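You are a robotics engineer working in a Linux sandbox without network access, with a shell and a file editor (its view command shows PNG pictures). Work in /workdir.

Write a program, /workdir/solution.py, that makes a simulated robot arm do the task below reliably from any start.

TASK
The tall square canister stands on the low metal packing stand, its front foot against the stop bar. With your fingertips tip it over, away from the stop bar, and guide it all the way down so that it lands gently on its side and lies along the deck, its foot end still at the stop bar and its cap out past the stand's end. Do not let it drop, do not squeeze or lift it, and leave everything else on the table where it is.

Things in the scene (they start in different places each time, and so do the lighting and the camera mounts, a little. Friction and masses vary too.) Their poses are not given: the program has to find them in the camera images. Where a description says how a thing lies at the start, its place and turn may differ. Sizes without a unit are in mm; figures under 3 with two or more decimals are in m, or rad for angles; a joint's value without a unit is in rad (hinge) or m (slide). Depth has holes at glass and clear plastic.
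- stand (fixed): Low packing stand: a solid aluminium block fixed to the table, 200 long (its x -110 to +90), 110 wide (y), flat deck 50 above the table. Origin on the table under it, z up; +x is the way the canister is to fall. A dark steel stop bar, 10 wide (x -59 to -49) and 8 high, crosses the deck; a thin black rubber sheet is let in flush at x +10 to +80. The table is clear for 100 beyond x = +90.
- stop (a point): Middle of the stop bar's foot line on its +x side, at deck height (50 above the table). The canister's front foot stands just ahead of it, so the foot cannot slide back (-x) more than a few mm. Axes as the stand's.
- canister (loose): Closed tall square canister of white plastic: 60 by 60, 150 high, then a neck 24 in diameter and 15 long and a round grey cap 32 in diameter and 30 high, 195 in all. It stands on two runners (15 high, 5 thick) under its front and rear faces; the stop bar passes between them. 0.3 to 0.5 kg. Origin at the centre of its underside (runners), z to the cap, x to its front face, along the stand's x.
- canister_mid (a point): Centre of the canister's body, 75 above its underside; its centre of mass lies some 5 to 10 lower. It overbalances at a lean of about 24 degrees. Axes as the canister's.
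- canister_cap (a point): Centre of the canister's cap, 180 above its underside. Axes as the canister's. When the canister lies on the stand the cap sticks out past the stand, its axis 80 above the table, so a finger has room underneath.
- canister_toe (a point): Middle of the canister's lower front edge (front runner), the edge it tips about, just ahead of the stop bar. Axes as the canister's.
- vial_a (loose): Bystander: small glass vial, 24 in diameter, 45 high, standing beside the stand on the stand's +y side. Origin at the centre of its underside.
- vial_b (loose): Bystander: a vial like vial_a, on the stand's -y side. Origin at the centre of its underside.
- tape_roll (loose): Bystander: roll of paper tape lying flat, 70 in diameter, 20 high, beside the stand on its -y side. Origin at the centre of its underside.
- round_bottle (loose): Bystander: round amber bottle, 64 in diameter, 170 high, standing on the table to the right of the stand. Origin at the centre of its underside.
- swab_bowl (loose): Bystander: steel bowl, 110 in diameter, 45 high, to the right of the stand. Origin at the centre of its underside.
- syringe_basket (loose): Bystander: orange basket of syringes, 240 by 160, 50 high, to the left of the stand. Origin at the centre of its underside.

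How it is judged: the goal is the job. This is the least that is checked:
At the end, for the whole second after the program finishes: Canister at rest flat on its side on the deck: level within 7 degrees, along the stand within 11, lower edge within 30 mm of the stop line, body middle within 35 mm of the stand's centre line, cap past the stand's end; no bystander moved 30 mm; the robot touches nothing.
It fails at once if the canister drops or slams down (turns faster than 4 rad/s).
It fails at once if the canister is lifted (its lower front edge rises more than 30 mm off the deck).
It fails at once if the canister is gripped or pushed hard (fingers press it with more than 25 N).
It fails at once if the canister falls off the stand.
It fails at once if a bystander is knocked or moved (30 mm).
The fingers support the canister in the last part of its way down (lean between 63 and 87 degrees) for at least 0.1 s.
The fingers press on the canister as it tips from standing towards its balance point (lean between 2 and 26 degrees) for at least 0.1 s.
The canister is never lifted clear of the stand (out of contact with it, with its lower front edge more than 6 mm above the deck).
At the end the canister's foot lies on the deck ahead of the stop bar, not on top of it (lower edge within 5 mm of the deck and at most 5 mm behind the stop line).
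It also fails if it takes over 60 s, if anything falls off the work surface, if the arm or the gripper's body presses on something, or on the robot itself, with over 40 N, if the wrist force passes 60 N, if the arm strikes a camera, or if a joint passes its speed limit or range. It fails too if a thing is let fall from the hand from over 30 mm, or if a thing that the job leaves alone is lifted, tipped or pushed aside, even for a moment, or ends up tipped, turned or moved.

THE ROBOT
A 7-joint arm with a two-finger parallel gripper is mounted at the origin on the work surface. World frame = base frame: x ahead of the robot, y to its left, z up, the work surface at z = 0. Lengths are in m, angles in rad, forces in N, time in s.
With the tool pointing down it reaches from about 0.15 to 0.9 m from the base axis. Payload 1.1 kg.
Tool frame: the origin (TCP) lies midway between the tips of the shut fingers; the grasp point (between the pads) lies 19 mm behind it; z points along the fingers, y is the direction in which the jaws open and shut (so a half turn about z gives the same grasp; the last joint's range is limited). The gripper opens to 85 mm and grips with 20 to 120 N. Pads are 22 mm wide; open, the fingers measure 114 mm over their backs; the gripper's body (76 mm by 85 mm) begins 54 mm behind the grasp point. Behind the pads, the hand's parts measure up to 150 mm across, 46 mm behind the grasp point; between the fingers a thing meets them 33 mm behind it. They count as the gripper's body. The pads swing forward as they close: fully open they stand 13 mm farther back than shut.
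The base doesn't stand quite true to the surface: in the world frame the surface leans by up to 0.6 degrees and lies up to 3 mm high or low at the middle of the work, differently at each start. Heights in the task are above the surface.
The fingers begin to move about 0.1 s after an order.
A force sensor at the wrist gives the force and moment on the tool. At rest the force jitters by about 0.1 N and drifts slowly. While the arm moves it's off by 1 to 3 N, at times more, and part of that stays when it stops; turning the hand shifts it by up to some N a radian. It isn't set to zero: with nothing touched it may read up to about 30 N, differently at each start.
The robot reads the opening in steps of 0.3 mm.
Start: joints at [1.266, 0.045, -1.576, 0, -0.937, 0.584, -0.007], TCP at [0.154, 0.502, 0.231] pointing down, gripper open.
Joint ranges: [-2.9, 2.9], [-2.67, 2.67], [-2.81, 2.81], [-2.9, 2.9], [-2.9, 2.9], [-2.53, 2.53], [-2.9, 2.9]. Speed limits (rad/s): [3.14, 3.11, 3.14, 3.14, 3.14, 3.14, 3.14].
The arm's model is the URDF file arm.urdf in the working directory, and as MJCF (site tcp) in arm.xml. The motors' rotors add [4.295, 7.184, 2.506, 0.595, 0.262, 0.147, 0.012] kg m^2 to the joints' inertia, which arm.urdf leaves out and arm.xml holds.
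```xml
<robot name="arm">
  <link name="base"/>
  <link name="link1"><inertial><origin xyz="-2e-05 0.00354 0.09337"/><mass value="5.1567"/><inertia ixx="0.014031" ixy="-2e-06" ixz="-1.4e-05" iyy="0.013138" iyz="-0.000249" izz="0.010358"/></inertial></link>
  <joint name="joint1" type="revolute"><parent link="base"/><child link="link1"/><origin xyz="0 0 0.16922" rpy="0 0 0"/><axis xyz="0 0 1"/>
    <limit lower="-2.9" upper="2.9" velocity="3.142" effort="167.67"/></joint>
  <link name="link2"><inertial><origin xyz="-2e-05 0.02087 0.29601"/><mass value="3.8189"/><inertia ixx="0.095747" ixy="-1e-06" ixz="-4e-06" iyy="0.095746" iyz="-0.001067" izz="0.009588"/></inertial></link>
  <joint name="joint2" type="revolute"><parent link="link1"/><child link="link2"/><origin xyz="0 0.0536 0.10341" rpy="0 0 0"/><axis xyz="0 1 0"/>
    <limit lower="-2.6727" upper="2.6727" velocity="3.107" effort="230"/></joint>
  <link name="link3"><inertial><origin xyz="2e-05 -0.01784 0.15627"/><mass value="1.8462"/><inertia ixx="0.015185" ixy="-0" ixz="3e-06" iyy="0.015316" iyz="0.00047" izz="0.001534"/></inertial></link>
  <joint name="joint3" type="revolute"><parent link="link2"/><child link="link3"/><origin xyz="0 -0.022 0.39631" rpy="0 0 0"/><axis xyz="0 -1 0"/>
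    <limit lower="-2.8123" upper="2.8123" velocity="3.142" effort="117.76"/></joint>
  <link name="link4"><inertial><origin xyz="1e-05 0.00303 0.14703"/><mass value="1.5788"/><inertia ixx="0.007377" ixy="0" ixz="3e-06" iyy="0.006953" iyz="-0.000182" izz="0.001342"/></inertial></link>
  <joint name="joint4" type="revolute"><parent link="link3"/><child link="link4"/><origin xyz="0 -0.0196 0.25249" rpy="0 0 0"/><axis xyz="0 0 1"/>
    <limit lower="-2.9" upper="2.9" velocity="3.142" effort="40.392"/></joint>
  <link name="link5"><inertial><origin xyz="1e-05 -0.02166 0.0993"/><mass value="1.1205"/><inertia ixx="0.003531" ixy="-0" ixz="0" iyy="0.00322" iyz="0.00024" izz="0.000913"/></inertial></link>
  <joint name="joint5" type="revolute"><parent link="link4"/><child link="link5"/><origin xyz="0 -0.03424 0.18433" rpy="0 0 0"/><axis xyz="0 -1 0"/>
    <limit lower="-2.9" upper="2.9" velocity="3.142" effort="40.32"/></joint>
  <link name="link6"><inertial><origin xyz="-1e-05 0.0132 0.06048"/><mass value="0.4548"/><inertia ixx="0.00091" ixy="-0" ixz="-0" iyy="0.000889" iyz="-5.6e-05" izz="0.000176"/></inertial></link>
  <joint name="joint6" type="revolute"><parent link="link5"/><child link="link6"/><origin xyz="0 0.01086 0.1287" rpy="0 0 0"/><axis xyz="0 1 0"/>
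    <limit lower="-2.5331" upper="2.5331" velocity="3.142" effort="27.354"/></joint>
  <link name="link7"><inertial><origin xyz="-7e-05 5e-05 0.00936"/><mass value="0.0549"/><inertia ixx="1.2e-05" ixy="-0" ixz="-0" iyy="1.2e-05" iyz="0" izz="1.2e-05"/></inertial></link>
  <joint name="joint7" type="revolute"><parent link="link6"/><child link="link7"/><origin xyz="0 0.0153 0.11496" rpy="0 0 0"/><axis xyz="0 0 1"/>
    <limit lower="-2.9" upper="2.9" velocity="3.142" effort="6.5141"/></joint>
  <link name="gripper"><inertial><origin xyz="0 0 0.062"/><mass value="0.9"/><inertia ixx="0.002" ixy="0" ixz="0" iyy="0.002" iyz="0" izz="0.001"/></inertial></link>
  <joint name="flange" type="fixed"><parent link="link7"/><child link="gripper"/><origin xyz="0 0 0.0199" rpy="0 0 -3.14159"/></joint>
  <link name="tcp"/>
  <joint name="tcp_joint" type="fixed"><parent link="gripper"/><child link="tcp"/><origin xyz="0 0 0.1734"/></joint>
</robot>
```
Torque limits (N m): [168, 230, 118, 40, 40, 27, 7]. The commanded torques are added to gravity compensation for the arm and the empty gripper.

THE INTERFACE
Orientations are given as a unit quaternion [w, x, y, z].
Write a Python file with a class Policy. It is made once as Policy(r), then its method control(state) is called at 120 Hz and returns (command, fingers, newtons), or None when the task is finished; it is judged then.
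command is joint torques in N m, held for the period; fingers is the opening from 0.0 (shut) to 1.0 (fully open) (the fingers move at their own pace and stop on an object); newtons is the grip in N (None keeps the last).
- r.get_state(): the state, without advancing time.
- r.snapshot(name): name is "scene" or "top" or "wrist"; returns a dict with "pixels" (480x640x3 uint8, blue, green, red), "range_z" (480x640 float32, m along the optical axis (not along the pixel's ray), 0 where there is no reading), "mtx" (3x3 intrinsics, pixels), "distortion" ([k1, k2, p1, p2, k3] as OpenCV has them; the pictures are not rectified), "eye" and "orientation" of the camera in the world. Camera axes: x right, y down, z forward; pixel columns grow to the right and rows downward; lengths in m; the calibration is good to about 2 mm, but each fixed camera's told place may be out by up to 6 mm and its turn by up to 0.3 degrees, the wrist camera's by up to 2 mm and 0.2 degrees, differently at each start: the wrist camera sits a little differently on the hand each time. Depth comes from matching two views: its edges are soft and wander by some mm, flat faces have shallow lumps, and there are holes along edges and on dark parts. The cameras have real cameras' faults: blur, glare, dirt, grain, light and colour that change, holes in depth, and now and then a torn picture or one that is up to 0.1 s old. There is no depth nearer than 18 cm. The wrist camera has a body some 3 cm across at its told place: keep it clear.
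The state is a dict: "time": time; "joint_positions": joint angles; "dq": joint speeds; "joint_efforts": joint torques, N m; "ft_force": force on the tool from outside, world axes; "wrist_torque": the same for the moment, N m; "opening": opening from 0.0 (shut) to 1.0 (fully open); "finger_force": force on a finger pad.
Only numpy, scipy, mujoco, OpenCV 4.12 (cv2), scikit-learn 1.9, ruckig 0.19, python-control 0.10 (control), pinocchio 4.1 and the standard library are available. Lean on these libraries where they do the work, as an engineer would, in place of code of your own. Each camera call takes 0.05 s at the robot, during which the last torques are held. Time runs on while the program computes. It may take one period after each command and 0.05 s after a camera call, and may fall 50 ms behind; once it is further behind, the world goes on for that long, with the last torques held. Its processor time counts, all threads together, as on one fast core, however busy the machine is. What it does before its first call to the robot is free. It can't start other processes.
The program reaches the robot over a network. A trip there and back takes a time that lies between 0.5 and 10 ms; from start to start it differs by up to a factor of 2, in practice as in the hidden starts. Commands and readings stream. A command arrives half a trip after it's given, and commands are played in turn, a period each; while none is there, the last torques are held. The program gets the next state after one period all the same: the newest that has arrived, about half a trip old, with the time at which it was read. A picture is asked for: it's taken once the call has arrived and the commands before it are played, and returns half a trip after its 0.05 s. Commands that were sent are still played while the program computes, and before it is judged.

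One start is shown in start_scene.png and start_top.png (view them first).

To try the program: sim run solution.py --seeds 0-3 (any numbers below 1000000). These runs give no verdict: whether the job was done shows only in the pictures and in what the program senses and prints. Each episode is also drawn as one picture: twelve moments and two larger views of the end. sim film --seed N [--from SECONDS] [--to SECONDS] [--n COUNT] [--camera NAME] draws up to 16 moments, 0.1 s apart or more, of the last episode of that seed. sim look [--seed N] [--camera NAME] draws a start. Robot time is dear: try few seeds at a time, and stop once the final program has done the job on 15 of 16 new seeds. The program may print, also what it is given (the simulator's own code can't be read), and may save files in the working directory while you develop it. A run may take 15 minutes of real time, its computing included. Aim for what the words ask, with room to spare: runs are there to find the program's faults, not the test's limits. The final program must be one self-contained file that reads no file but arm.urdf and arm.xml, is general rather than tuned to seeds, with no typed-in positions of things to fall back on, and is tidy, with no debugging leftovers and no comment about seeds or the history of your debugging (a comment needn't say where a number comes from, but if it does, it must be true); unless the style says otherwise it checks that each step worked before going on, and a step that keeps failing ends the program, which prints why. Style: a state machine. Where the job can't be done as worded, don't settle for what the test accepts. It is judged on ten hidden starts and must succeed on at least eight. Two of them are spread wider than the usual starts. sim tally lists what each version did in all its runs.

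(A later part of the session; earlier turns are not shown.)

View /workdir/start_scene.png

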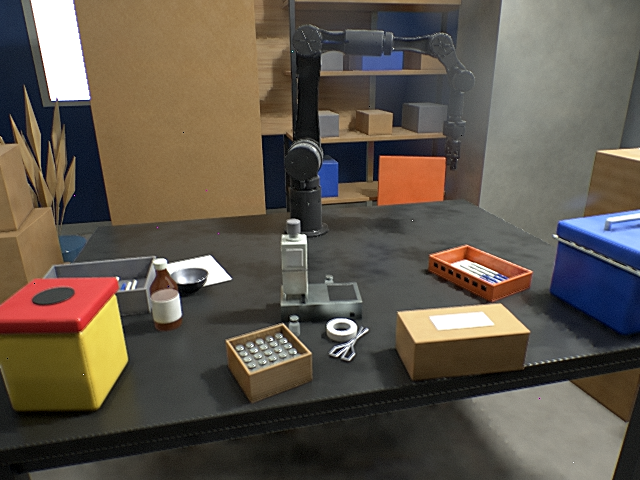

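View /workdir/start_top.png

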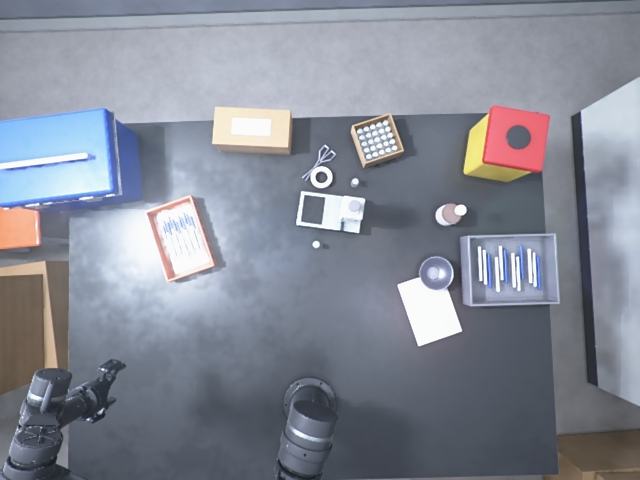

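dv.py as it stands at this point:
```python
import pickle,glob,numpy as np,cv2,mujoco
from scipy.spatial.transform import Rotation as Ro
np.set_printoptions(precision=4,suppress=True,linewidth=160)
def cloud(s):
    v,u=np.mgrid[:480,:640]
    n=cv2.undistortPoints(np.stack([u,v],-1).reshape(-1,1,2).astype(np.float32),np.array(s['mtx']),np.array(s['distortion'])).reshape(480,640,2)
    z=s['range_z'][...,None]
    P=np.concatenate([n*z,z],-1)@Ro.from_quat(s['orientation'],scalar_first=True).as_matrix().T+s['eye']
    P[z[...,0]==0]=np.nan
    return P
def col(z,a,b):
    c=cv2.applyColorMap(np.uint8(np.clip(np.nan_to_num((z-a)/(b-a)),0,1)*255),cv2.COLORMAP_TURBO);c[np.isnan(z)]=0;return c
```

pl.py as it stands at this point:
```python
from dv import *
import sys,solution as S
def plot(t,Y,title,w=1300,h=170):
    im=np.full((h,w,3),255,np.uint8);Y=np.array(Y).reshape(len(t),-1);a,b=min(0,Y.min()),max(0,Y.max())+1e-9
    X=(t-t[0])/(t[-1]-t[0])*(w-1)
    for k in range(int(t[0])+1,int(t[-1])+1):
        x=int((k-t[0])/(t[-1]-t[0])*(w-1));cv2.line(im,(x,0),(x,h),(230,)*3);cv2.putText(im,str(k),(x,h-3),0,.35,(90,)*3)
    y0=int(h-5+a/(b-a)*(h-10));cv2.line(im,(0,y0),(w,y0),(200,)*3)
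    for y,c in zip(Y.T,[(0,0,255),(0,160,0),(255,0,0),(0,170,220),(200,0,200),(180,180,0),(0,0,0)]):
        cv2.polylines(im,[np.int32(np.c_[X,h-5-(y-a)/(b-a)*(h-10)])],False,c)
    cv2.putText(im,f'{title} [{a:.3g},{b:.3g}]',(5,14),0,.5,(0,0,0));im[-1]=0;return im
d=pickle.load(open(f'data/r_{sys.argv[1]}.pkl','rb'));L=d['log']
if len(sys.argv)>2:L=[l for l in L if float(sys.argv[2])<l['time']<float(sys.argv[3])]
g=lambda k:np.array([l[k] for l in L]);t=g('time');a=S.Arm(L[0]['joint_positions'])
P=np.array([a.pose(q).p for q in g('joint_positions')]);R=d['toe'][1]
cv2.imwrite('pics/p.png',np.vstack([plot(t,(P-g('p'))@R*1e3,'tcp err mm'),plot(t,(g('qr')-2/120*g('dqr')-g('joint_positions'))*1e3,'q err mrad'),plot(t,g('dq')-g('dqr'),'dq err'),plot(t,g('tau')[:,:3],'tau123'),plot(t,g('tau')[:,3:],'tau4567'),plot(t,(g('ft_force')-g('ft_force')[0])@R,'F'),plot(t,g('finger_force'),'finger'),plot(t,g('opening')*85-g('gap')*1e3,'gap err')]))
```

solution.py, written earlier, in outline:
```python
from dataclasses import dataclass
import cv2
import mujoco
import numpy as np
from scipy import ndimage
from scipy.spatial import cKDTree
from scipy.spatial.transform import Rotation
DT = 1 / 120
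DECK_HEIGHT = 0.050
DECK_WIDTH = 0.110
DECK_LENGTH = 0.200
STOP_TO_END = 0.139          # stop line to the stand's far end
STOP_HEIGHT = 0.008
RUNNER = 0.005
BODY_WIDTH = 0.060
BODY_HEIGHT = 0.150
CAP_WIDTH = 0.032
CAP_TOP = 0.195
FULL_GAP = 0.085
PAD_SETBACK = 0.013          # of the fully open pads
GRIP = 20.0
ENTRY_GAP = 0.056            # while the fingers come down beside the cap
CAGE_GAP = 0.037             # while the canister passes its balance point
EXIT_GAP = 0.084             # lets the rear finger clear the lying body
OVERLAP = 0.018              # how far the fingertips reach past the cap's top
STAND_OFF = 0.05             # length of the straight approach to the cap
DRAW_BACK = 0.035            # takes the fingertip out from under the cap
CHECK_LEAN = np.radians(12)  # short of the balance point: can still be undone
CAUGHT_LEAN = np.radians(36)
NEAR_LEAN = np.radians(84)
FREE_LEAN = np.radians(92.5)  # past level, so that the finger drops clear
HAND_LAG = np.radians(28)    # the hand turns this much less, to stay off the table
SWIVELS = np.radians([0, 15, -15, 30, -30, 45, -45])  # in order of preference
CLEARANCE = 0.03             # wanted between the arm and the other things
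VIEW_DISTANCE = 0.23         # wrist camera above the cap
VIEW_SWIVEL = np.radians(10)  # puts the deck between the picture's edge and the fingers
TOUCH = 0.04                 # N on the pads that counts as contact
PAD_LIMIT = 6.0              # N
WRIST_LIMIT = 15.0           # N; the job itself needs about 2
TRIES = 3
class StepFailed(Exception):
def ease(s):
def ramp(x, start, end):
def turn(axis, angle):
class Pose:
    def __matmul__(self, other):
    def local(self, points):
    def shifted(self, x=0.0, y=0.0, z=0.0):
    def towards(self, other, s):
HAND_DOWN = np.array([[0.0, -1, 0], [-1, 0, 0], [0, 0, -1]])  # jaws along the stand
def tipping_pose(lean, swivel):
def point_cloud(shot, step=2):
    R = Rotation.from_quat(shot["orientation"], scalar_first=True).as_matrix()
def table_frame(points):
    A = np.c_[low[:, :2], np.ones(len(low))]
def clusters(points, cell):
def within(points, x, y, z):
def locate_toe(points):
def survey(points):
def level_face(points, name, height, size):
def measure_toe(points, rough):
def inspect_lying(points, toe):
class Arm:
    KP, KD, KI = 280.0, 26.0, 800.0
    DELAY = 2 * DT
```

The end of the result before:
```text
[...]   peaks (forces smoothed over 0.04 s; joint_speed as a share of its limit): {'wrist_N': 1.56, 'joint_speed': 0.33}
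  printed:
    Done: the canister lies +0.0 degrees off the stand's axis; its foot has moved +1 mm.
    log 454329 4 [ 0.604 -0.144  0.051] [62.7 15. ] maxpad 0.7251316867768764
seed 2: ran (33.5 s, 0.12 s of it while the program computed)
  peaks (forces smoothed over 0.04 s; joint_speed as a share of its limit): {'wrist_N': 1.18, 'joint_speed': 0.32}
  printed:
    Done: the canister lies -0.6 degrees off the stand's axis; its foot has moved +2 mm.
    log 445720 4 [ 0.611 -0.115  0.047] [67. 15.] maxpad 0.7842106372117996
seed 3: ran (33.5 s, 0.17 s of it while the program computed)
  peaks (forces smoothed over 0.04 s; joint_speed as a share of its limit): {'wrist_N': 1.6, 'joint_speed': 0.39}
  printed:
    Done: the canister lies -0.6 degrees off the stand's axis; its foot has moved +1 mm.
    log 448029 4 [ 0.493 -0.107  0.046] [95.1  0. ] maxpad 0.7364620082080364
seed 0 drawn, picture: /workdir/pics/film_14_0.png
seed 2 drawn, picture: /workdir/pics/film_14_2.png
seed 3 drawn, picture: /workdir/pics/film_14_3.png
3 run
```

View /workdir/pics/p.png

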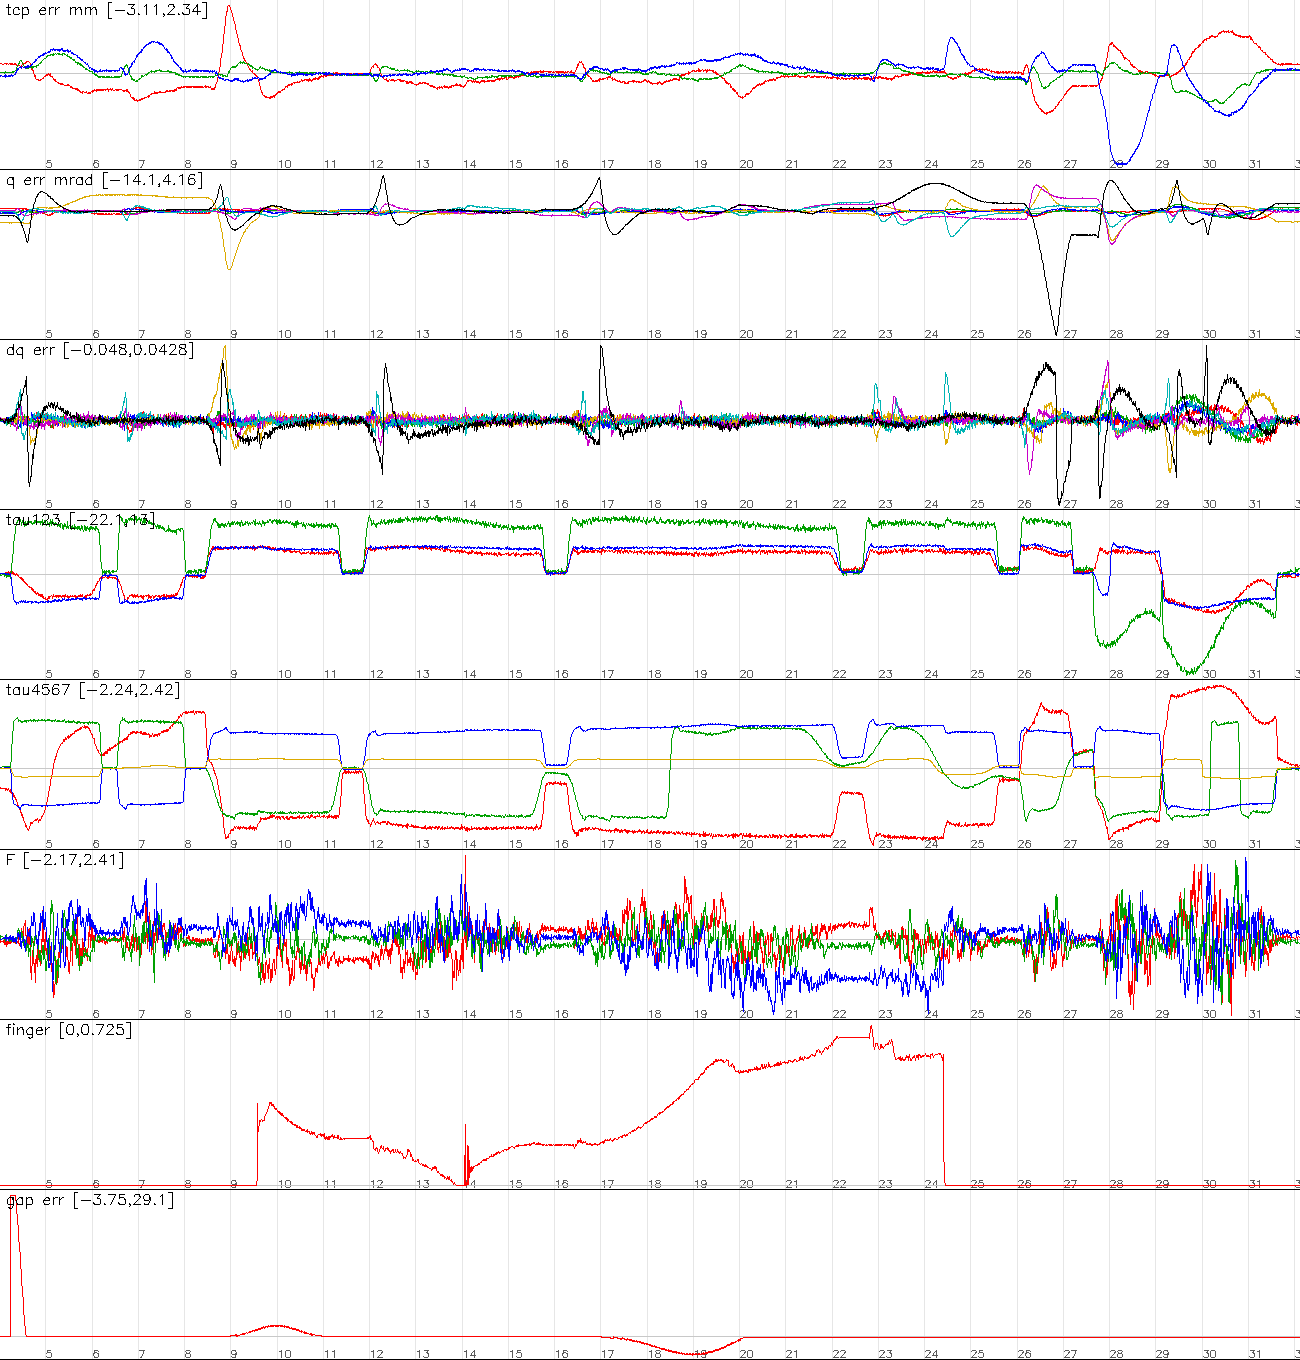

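```bash
cd /workdir; cat > t7.py <<'E'
from dv import *
import solution as S
class R:
    def __init__(s,d):s.d=d
    def get_state(s):return s.d['st']
    def snapshot(s,n):return s.d[n]
d=pickle.load(open('data/g_454329.pkl','rb'));p0=S.Policy(R(d));list(p0.locate())
O=p0.obstacles.data;L=p0.toe.local(O);near=(np.abs(L[:,0]-.03)<.14)&(np.abs(L[:,1])<.17)
for x in(.40,.6,.68,.73):
  for y in(-.2,-.07,.04):
    out=[]
    for yaw in(50,65,90,130):
        p=S.Policy(R(d));p.eye=p0.eye;p.toe=T=S.Pose(np.array([x,y,.05]),S.turn('z',np.radians(yaw)))
        p.obstacles=S.cKDTree(np.r_[O[~near],L[near]@T.R.T+T.p]);a=p.arm;v=p.view_pose(-.03)
        for s in np.linspace(0,1,30):a.q=a.solve(a.target.towards(v,s),a.q,4)
        a.target=v
        try: list(p.plan());out.append(round(np.degrees(p.swivel)))
        except S.StepFailed: out.append('blocked' if a.joint_path([T@S.tipping_pose(l,.785)[0] for l in np.linspace(0,S.FREE_LEAN,10)]) else 'reach')
    print(x,y,out)
E
python t7.py
(cat solution.py devtail.py; cat <<'E'
STOP=58
SWIVELS=np.radians([45])
_m=measure_toe;_n=[]
def measure_toe(p,r):
    t=_m(p,r);_n.append(1)
    return t.shifted(x=0.015) if len(_n)==1 else t
E
) > dev2.py; sim run dev2.py --seeds 4
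```

```text
0.4 -0.2 [0, 0, 0, -15]
0.4 -0.07 [0, 0, 0, 0]
0.4 0.04 [0, 0, 0, 0]
0.6 -0.2 [15, 15, 0, 0]
0.6 -0.07 [45, 15, 0, 0]
0.6 0.04 [45, 45, 0, 0]
0.68 -0.2 [45, 45, 0, 0]
0.68 -0.07 [45, 45, 0, 0]
0.68 0.04 ['blocked', 45, 15, 0]
0.73 -0.2 ['blocked', 45, 15, 0]
0.73 -0.07 ['blocked', 45, 15, 0]
0.73 0.04 ['reach', 45, 30, 0]
seed 4: ran (39.88 s, 0.12 s of it while the program computed)
  peaks (forces smoothed over 0.04 s; joint_speed as a share of its limit): {'wrist_N': 2.83, 'joint_speed': 0.37}
  printed:
    Trying again: a finger touched the cap on the way down.
    Done: the canister lies +0.1 degrees off the stand's axis; its foot has moved +0 mm.
    log 445377 5 [ 0.611 -0.174  0.049] [65.5 45. ] maxpad 0.7066409848630428
seed 4 drawn, picture: /workdir/pics/film_15_4.png
1 run
```

View /workdir/pics/film_15_4.png

```bash
cd /workdir; python pl.py 445377 4 40; cat solution.py
```

View /workdir/pics/p.png

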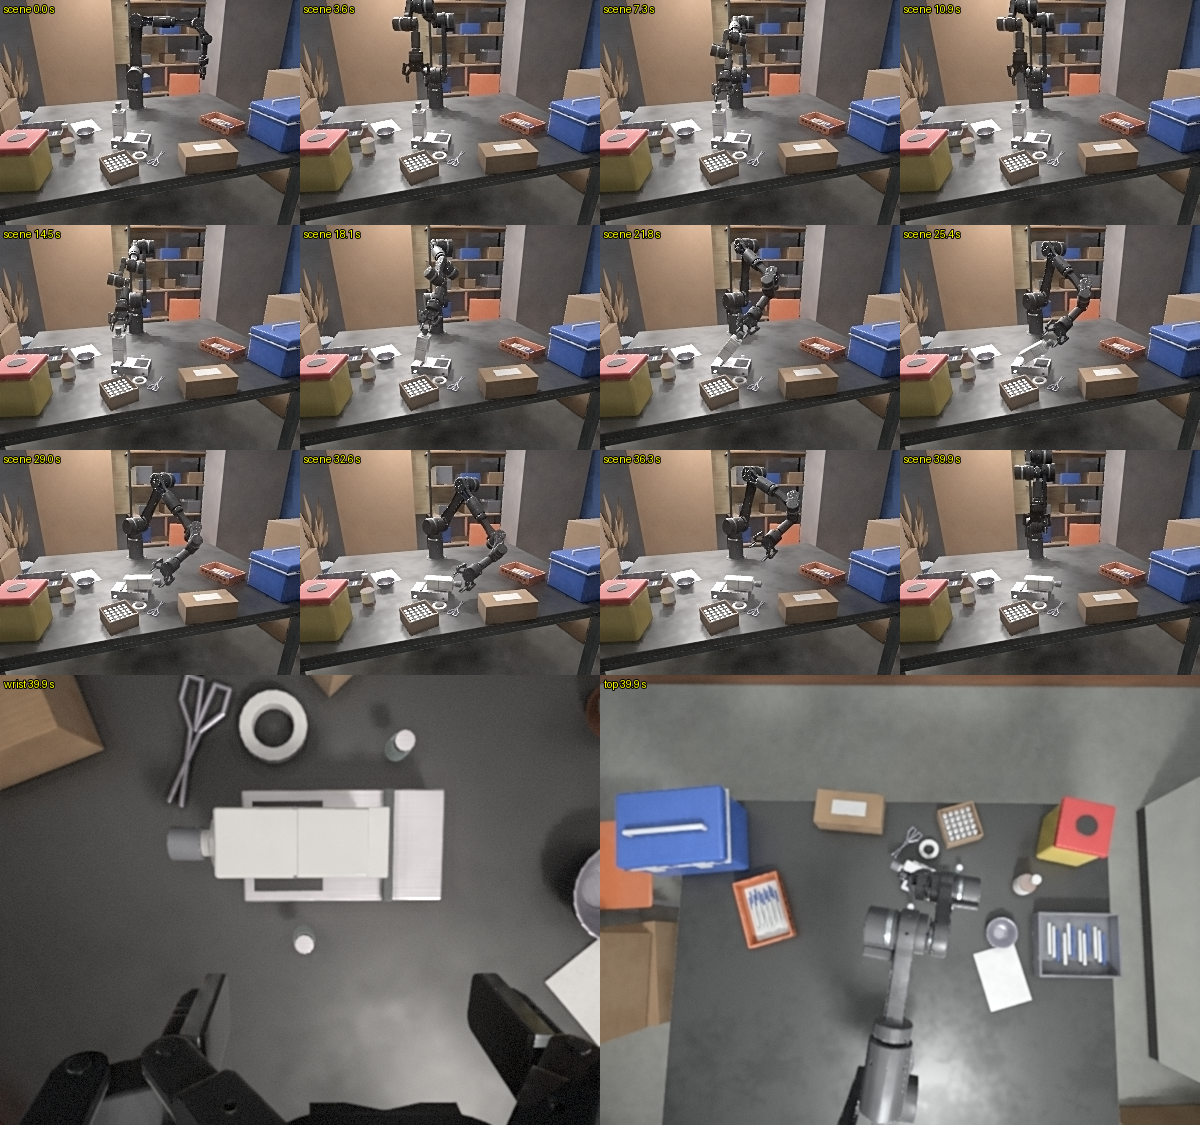

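```text
"""Tip the canister over on its stand and lay it down gently.

The fingers straddle the cap without ever closing on it. The rear finger pushes
the canister over its balance point, the front finger then carries the cap down
along its arc about the toe. Lengths are in m, angles in rad.
"""
from dataclasses import dataclass

import cv2
import mujoco
import numpy as np
from scipy import ndimage
from scipy.spatial import cKDTree
from scipy.spatial.transform import Rotation

DT = 1 / 120

# Stand and canister.
DECK_HEIGHT = 0.050
DECK_WIDTH = 0.110
DECK_LENGTH = 0.200
STOP_TO_END = 0.139          # stop line to the stand's far end
STOP_HEIGHT = 0.008
RUNNER = 0.005
BODY_WIDTH = 0.060
BODY_HEIGHT = 0.150
CAP_WIDTH = 0.032
CAP_TOP = 0.195

# Hand.
FULL_GAP = 0.085
PAD_SETBACK = 0.013          # of the fully open pads
GRIP = 20.0

# Manoeuvre.
ENTRY_GAP = 0.056            # while the fingers come down beside the cap
CAGE_GAP = 0.037             # while the canister passes its balance point
EXIT_GAP = 0.084             # lets the rear finger clear the lying body
OVERLAP = 0.018              # how far the fingertips reach past the cap's top
STAND_OFF = 0.05             # length of the straight approach to the cap
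DRAW_BACK = 0.035            # takes the fingertip out from under the cap
CHECK_LEAN = np.radians(12)  # short of the balance point: can still be undone
CAUGHT_LEAN = np.radians(36)
NEAR_LEAN = np.radians(84)
FREE_LEAN = np.radians(92.5)  # past level, so that the finger drops clear
HAND_LAG = np.radians(28)    # the hand turns this much less, to stay off the table
SWIVELS = np.radians([0, 15, -15, 30, -30, 45, -45])  # in order of preference
CLEARANCE = 0.03             # wanted between the arm and the other things
VIEW_DISTANCE = 0.23         # wrist camera above the cap
VIEW_SWIVEL = np.radians(10)  # puts the deck between the picture's edge and the fingers
TOUCH = 0.04                 # N on the pads that counts as contact
PAD_LIMIT = 6.0              # N
WRIST_LIMIT = 15.0           # N; the job itself needs about 2
TRIES = 3


class StepFailed(Exception):
    """A step cannot be completed; the message says why."""


def ease(s):
    """Minimum-jerk ramp from 0 to 1."""
    s = min(max(s, 0.0), 1.0)
    return s ** 3 * (10 - 15 * s + 6 * s * s)


def ramp(x, start, end):
    """Smooth step from 0 at start to 1 at end."""
    s = min(max((x - start) / (end - start), 0.0), 1.0)
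    return s * s * (3 - 2 * s)


def turn(axis, angle):
    return Rotation.from_euler(axis, angle).as_matrix()


@dataclass
class Pose:
    p: np.ndarray
    R: np.ndarray

    def __matmul__(self, other):
        return Pose(self.p + self.R @ other.p, self.R @ other.R)

    def local(self, points):
        return (points - self.p) @ self.R

    def shifted(self, x=0.0, y=0.0, z=0.0):
        """This pose moved along its own axes."""
        return Pose(self.p + self.R @ [x, y, z], self.R)

    def towards(self, other, s):
        swing = Rotation.from_matrix(self.R.T @ other.R).as_rotvec()
        return Pose(self.p + s * (other.p - self.p),
                    self.R @ Rotation.from_rotvec(s * swing).as_matrix())


# ---------------------------------------------------------------- geometry
# The "toe" frame has the stand's axes and its origin on the deck, in the
# middle of the edge that the canister tips about.

HAND_DOWN = np.array([[0.0, -1, 0], [-1, 0, 0], [0, 0, -1]])  # jaws along the stand


def tipping_pose(lean, swivel):
    """Tool pose in the toe frame, and finger gap, for a lean of the canister.

    The swivel turns the hand about the jaw axis, which leaves the contacts as they are.
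    """
    caged = ENTRY_GAP + (CAGE_GAP - ENTRY_GAP) * ramp(lean, 0.0, CHECK_LEAN)
    gap = caged + (EXIT_GAP - CAGE_GAP) * ramp(lean, CAUGHT_LEAN, np.radians(72))
    play = (caged - CAP_WIDTH) / 2 * (1 - ramp(lean, CAUGHT_LEAN, np.radians(50)))
    hand = turn("y", lean - HAND_LAG * ramp(lean, CAUGHT_LEAN, FREE_LEAN)) @ turn("x", -swivel)
    front_rim = turn("y", lean) @ [(CAP_WIDTH - BODY_WIDTH) / 2, 0, CAP_TOP]
    setback = PAD_SETBACK * (gap / FULL_GAP) ** 2.7  # the pads swing on an arc
    tcp = front_rim + hand @ [play - gap / 2, 0, -OVERLAP - setback]
    return Pose(tcp, hand @ HAND_DOWN), gap


# -------------------------------------------------------------- perception

def point_cloud(shot, step=2):
    """World points of every step-th pixel that has a depth reading."""
    depth = shot["range_z"][::step, ::step]
    rows, cols = np.nonzero(depth > 0)
    if len(rows) < 1000:
        raise StepFailed("the picture has hardly any depth")
    pixels = np.stack([cols, rows], -1).astype(np.float32)[:, None] * step
    rays = cv2.undistortPoints(pixels, np.asarray(shot["mtx"]),
                               np.asarray(shot["distortion"]))[:, 0]
    points = np.c_[rays, np.ones(len(rays))] * depth[rows, cols, None]
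    R = Rotation.from_quat(shot["orientation"], scalar_first=True).as_matrix()
    return points @ R.T + shot["eye"]


def table_frame(points):
    """A frame whose xy plane is the work surface as this camera sees it."""
    low = points[(np.abs(points[:, 2]) < 0.04) & (np.hypot(*points[:, :2].T) < 0.9)][::5]
    if len(low) < 200:
        raise StepFailed("the table is not in view")
    A = np.c_[low[:, :2], np.ones(len(low))]
    plane = np.array([0, 0, np.median(low[:, 2])])
    for band in (0.015, 0.008, 0.005, 0.004):
        on = np.abs(A @ plane - low[:, 2]) < band
        plane = np.linalg.lstsq(A[on], low[on, 2], rcond=None)[0]
    return Pose(np.array([0, 0, plane[2]]),
                Rotation.from_rotvec([plane[1], -plane[0], 0]).as_matrix())


def clusters(points, cell):
    """Split points into groups that are connected when seen from above."""
    if not len(points):
        return []
    index = ((points[:, :2] - points[:, :2].min(0)) / cell).astype(int)
    grid = np.zeros(index.max(0) + 1, bool)
    grid[tuple(index.T)] = True
    labels, count = ndimage.label(grid, np.ones((3, 3)))
    label = labels[tuple(index.T)]
    return [points[label == k] for k in range(1, count + 1)]


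def within(points, x, y, z):
    """The points inside a box given by three (low, high) ranges."""
    low, high = np.transpose([x, y, z])
    return points[np.all((points > low) & (points < high), axis=1)]


def locate_toe(points):
    """Rough toe frame: a cap at the right height with a deck running out from it."""
    top = DECK_HEIGHT + CAP_TOP
    reach = BODY_WIDTH / 2 + STOP_TO_END - RUNNER
    yaws = np.radians(np.arange(0, 360, 2))
    best_score, best = 0.6, None
    for cap in clusters(points[points[:, 2] > top - 0.022], 0.01):
        if len(cap) < 6 or np.ptp(cap, axis=0).max() > BODY_WIDTH:
            continue
        centre = np.r_[cap[:, :2].mean(0), DECK_HEIGHT]
        near = within(points - centre, (-0.2, 0.2), (-0.2, 0.2), (-0.1, 0.3))
        x = near[:, :2] @ [np.cos(yaws), np.sin(yaws)]
        y = near[:, :2] @ [-np.sin(yaws), np.cos(yaws)]
        inside = (x > 0.05) & (x < reach) & (np.abs(y) < DECK_WIDTH / 2)
        on_deck = inside[np.abs(near[:, 2]) < 0.012].sum(0)
        k = on_deck.argmax()
        score = on_deck[k] / (inside[:, k].sum() + 10)
        if score > best_score:
            best_score, best = score, Pose(centre, turn("z", yaws[k]))
    if best is None:
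        raise StepFailed("no upright canister on a stand is in view")
    return best.shifted(x=BODY_WIDTH / 2)


def survey(points):
    """From the view from above: the rough toe frame and the points of all other things."""
    from_base = np.hypot(*points[:, :2].T)
    points = table_frame(points).local(points[(from_base > 0.18) & (from_base < 1.2)])
    toe = locate_toe(points)
    x, y, _ = toe.local(points).T
    on_stand = (x > -0.09) & (x < STOP_TO_END + 0.02) & (np.abs(y) < DECK_WIDTH / 2 + 0.02)
    return toe, points[(points[:, 2] > 0.015) & ~on_stand]


def level_face(points, name, height, size):
    """The level face at a height over the deck: its points, middle and turn."""
    layer = within(points, (-0.08, 0.22), (-0.13, 0.13), (height - 0.008, height + 0.008))
    found = max(clusters(layer, 0.003), key=len, default=[])
    if len(found) < 200:
        raise StepFailed(f"the {name} is not in view")
    middle, sides, angle = cv2.minAreaRect(found[:, :2].astype(np.float32))
    if np.abs(np.sort(sides) - size).max() > 0.015:
        raise StepFailed(f"the {name} does not have the size it should")
    return found, np.array(middle), np.radians((angle + 45) % 90 - 45)


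def measure_toe(points, rough):
    """Exact toe frame from a close view straight down on the cap."""
    table = table_frame(points)
    heading = table.R.T @ rough.R[:, 0]
    centre = table.local(rough.shifted(x=-BODY_WIDTH / 2).p)
    frame = table @ Pose(np.r_[centre[:2], DECK_HEIGHT],
                         turn("z", np.arctan2(heading[1], heading[0])))
    points = frame.local(points)
    cap, _, _ = level_face(points, "cap", CAP_TOP, CAP_WIDTH)
    _, shoulder, _ = level_face(points, "shoulder", BODY_HEIGHT, BODY_WIDTH)
    _, _, yaw = level_face(points, "deck", STOP_HEIGHT / 2, (DECK_WIDTH, DECK_LENGTH))
    axis = cap[:, :2].mean(0)
    if np.linalg.norm(axis - shoulder) > 0.005:
        raise StepFailed("the cap is not centred over the body")
    foot = np.r_[(axis + shoulder) / 2, np.median(cap[:, 2]) - CAP_TOP]
    return (frame @ Pose(foot, turn("z", yaw))).shifted(x=BODY_WIDTH / 2)


def inspect_lying(points, toe):
    """How far the lying canister's foot has slid, and its turn from the stand's axis."""
    _, middle, yaw = level_face(toe.local(points), "lying canister", BODY_WIDTH,
                                (BODY_WIDTH, BODY_HEIGHT))
    slide = middle[0] - BODY_HEIGHT / 2
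    if abs(slide) > 0.012 or abs(middle[1]) > 0.015 or abs(yaw) > np.radians(7):
        raise StepFailed("the canister lies askew or away from the stop bar")
    return slide, yaw


# --------------------------------------------------------------------- arm

class Arm:
    """Follows a stream of tool poses with inertia-scaled PID and friction feedforward."""

    KP, KD, KI = 280.0, 26.0, 800.0
    DELAY = 2 * DT
    DRY_FRICTION = np.array([4.85, 10.7, 5.6, 1.33, 1.33, 1.02, 0.24])
    VISCOUS_FRICTION = np.array([3.2, 5.0, 3.5, 0.4, 0.4, 0.4, 0.17])
    MIN_ELBOW_BEND = 0.6
    TORQUE_LIMIT = np.array([168, 230, 118, 40, 40, 27, 7.0])

    def __init__(self, q):
        self.model = mujoco.MjModel.from_xml_path("arm.xml")
        self.data = mujoco.MjData(self.model)
        self.q = np.array(q, float)
        self.dq = np.zeros(7)
        self.integral = np.zeros(7)
        self.target = self.pose(self.q)

    def pose(self, q):
        self.data.qpos[:] = q
        mujoco.mj_kinematics(self.model, self.data)
        mujoco.mj_comPos(self.model, self.data)
        tcp = self.data.site("tcp")
        return Pose(tcp.xpos.copy(), tcp.xmat.reshape(3, 3).copy())

    def solve(self, target, q, iterations=2):
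        """Joint angles close to q that put the tool at a nearby target."""
        J = np.zeros((6, 7))
        for _ in range(iterations):
            now = self.pose(q)
            mujoco.mj_jacSite(self.model, self.data, J[:3], J[3:], self.model.site("tcp").id)
            error = np.r_[target.p - now.p, Rotation.from_matrix(target.R @ now.R.T).as_rotvec()]
            q = q + J.T @ np.linalg.solve(J @ J.T + 1e-5 * np.eye(6), error)
        return q

    def joint_path(self, poses):
        """Joint angles along a row of poses, or None if one is not in easy reach."""
        q, row = self.q, []
        for target in poses:
            q = self.solve(target, q, 4)
            if (np.linalg.norm(self.pose(q).p - target.p) > 0.001
                    or np.any(np.abs(q) > self.model.jnt_range[:, 1] - 0.25)
                    or abs(q[2]) < self.MIN_ELBOW_BEND):
                return None
            row.append(q)
        return row

    def spheres(self, q, eye):
        """Centres and radii of spheres around the arm, the hand and its camera."""
        tool = self.pose(q)
        hand = np.array([[0, 0.055, -0.065], [0, -0.055, -0.065], [0, 0, -0.11], eye])
        joints = self.data.xpos[2:8]
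        links = np.linspace(joints[:-1], joints[1:], 6).reshape(-1, 3)
        return (np.r_[tool.p + hand @ tool.R.T, links],
                np.r_[0.022, 0.022, 0.06, 0.03, np.full(len(links), 0.06)])

    def torque(self, target, state):
        q = self.solve(target, self.q)
        dq = (q - self.q) / DT
        ddq = np.clip((dq - self.dq) / DT, -8, 8)
        self.target, self.q, self.dq = target, q, dq
        M = np.zeros((7, 7))
        mujoco.mj_forward(self.model, self.data)
        for row, unit in zip(M, np.eye(7)):
            mujoco.mj_mulM(self.model, self.data, row, unit)
        error = q - self.DELAY * dq - state["joint_positions"]
        self.integral = np.clip(self.integral + M @ error * self.KI * DT,
                                -self.DRY_FRICTION, self.DRY_FRICTION)
        friction = self.DRY_FRICTION * np.tanh(dq / 0.001) + self.VISCOUS_FRICTION * dq
        torque = (M @ (ddq + self.KP * error + self.KD * (dq - state["dq"]))
                  + self.integral + friction)
        return np.clip(torque, -0.5 * self.TORQUE_LIMIT, 0.5 * self.TORQUE_LIMIT)


# ----------------------------------------------------------- state machine

class Policy:
    """Each state is a generator: it yields commands and returns the next state."""

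    def __init__(self, r):
        self.robot = r
        self.state = r.get_state()
        self.arm = Arm(self.state["joint_positions"])
        self.gap = FULL_GAP
        self.toe = None
        self.eye = None
        self.obstacles = None
        self.swivel = None
        self.lean = 0.0
        self.misses = 0
        self.machine = self.run()

    def control(self, state):
        self.state = state
        return next(self.machine, None)

    def run(self):
        step = self.locate
        try:
            while step:
                step = yield from step()
        except StepFailed as reason:
            print(f"Stopped in step '{step.__name__}': {reason}.")
            yield from self.hold(0.3)

    # States.

    def locate(self):
        """Find the stand, and whatever stands around it, from above."""
        self.eye = self.tool().local(np.asarray(self.robot.snapshot("wrist")["eye"]))
        self.toe, things = yield from self.look("top", survey)
        own_body, _ = self.arm.spheres(self.arm.q, self.eye)
        self.obstacles = cKDTree(things[cKDTree(own_body).query(things)[0] > 0.12])
        return self.measure

    def measure(self):
        """Measure the canister closely, with the wrist camera straight over the cap."""
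        yield from self.move(self.view_pose(-BODY_WIDTH / 2), 1.5 if self.misses else 3.5)
        yield from self.settle()
        self.toe = yield from self.look("wrist", measure_toe, self.toe)
        return self.plan

    def plan(self):
        """Choose a swivel of the hand that keeps the arc in reach and clear of things."""
        widest, self.swivel = 0.0, None
        for swivel in SWIVELS:
            arc = [self.toe @ tipping_pose(lean, swivel)[0]
                   for lean in np.linspace(0, FREE_LEAN, 10)]
            row = self.arm.joint_path(arc + [arc[-1].shifted(z=-DRAW_BACK)])
            if row:
                bodies = [self.arm.spheres(q, self.eye) for q in row]
                room = min((self.obstacles.query(centres, distance_upper_bound=0.15)[0]
                            - radii).min() for centres, radii in bodies)
                if room > widest:
                    widest, self.swivel = room, swivel
            if widest >= CLEARANCE:
                break
            yield from self.hold(0.05)
        if self.swivel is None:
            raise StepFailed("the canister's arc is out of reach or blocked")
        return self.straddle

    def straddle(self):
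        """Come down with one finger behind the cap and one in front of it."""
        pose, self.gap = tipping_pose(0.0, self.swivel)
        yield from self.move((self.toe @ pose).shifted(z=-STAND_OFF), 2.0)
        yield from self.settle()
        yield from self.move(self.toe @ pose, 1.5, stop_on_touch=True)
        arrived = np.linalg.norm(self.arm.target.p - (self.toe @ pose).p) < 0.001
        if (yield from self.touching()) or not arrived:
            return self.missed("a finger touched the cap on the way down")
        return self.push

    def push(self):
        """Start the tip with the rear finger while the front finger closes in."""
        yield from self.swing(CHECK_LEAN, 3.0)
        if not (yield from self.touching()):
            yield from self.swing(0.0, 2.0)
            return self.missed("the rear finger did not meet the cap")
        return self.overbalance

    def back_out(self):
        """Leave the still upright canister, to measure it anew."""
        yield from self.move(self.arm.target.shifted(z=-STAND_OFF), 1.0)
        return self.measure

    def overbalance(self):
        """Pass the balance point, where the cap goes over to the front finger."""
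        yield from self.swing(CAUGHT_LEAN, 4.0)
        if not (yield from self.touching()):
            raise StepFailed("the cap does not rest on the front finger")
        return self.lower

    def lower(self):
        """Carry the cap down on the front finger until the body is just over the deck."""
        yield from self.swing(NEAR_LEAN, 6.0)
        if not (yield from self.touching()):
            raise StepFailed("the cap has left the front finger too early")
        return self.land

    def land(self):
        """Creep on down until the deck has taken all the weight."""
        for attempt in range(TRIES):
            yield from self.swing(FREE_LEAN + attempt * np.radians(1.5), 1.0 if attempt else 3.0)
            if not (yield from self.touching()):
                return self.withdraw
        raise StepFailed("the cap still rests on the finger")

    def withdraw(self):
        """Draw the finger out from under the cap, then rise clear."""
        yield from self.move(self.arm.target.shifted(z=-DRAW_BACK), 1.2)
        if (yield from self.touching()):
            raise StepFailed("a finger still touches something")
        clear = self.arm.target
        yield from self.move(Pose(clear.p + [0, 0, 0.12], clear.R), 1.5)
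        return self.verify

    def verify(self):
        """See from above that the canister lies as it should."""
        yield from self.move(self.view_pose(BODY_HEIGHT / 2), 2.5)
        yield from self.settle()
        slide, yaw = yield from self.look("wrist", inspect_lying, self.toe)
        print(f"Done: the canister lies {np.degrees(yaw):+.1f} degrees off the stand's axis;"
              f" its foot has moved {1000 * slide:+.0f} mm.")
        return None

    # Building blocks of the states.

    def missed(self, reason):
        """The state that follows a failed attempt to get the fingers around the cap."""
        self.misses += 1
        if self.misses >= TRIES:
            raise StepFailed(f"{reason} ({TRIES} attempts)")
        print(f"Trying again: {reason}.")
        return self.back_out

    def tool(self):
        return self.arm.pose(self.state["joint_positions"])

    def view_pose(self, x):
        """Tool pose with the wrist camera high over the deck's centre line at x."""
        eye = np.array([x, 0, CAP_TOP + VIEW_DISTANCE])
        hand = turn("x", -VIEW_SWIVEL) @ HAND_DOWN
        return self.toe @ Pose(eye - hand @ self.eye, hand)

    def command(self, target):
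        return self.arm.torque(target, self.state), self.gap / FULL_GAP, GRIP

    def hold(self, seconds):
        for _ in range(round(seconds / DT)):
            yield self.command(self.arm.target)

    def follow(self, path, seconds, stop_on_touch=False):
        """Run path(s) -> (tool pose, gap) from s = 0 to 1, watching the forces."""
        ticks = round(seconds / DT)
        at_start = wrist = np.asarray(self.state["ft_force"])
        pads = 0.0
        for tick in range(1, ticks + 1):
            wrist = wrist + 0.2 * (self.state["ft_force"] - wrist)
            pads += 0.2 * (self.state["finger_force"] - pads)
            if stop_on_touch and pads > TOUCH:
                return
            if np.linalg.norm(wrist - at_start) > WRIST_LIMIT or pads > PAD_LIMIT:
                raise StepFailed("the hand met an unexpected force")
            target, self.gap = path(ease(tick / ticks))
            yield self.command(target)

    def move(self, goal, seconds, stop_on_touch=False):
        start = self.arm.target
        yield from self.follow(lambda s: (start.towards(goal, s), self.gap),
                               seconds, stop_on_touch)

    def swing(self, lean, seconds):
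        """Move the hand along the tipping arc to the given lean."""
        def path(s):
            pose, gap = tipping_pose(self.lean + s * (lean - self.lean), self.swivel)
            return self.toe @ pose, gap
        yield from self.follow(path, seconds)
        self.lean = lean

    def settle(self):
        """Wait until the arm and the fingers are at rest where they were sent."""
        yield from self.hold(0.2)
        for _ in range(30):
            yield from self.hold(0.1)
            if (np.linalg.norm(self.tool().p - self.arm.target.p) < 0.002
                    and np.abs(self.state["dq"]).max() < 0.02
                    and abs(self.state["opening"] * FULL_GAP - self.gap) < 0.002):
                return
        raise StepFailed("the hand did not come to rest where it was sent")

    def look(self, camera, interpret, *args):
        """Interpret a camera's point cloud, with a new picture after each failure."""
        for _ in range(TRIES):
            try:
                result = interpret(point_cloud(self.robot.snapshot(camera)), *args)
            except StepFailed as reason:
                failure = reason
                yield from self.hold(0.3)
            else:
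                yield from self.hold(0.1)
                return result
        raise StepFailed(f"{failure} ({TRIES} pictures from the {camera} camera)")

    def touching(self):
        """Come to rest and tell whether anything presses on the pads."""
        yield from self.settle()
        readings = []
        for command in self.hold(0.1):
            yield command
            readings.append(self.state["finger_force"])
        return np.mean(readings) > TOUCH
```

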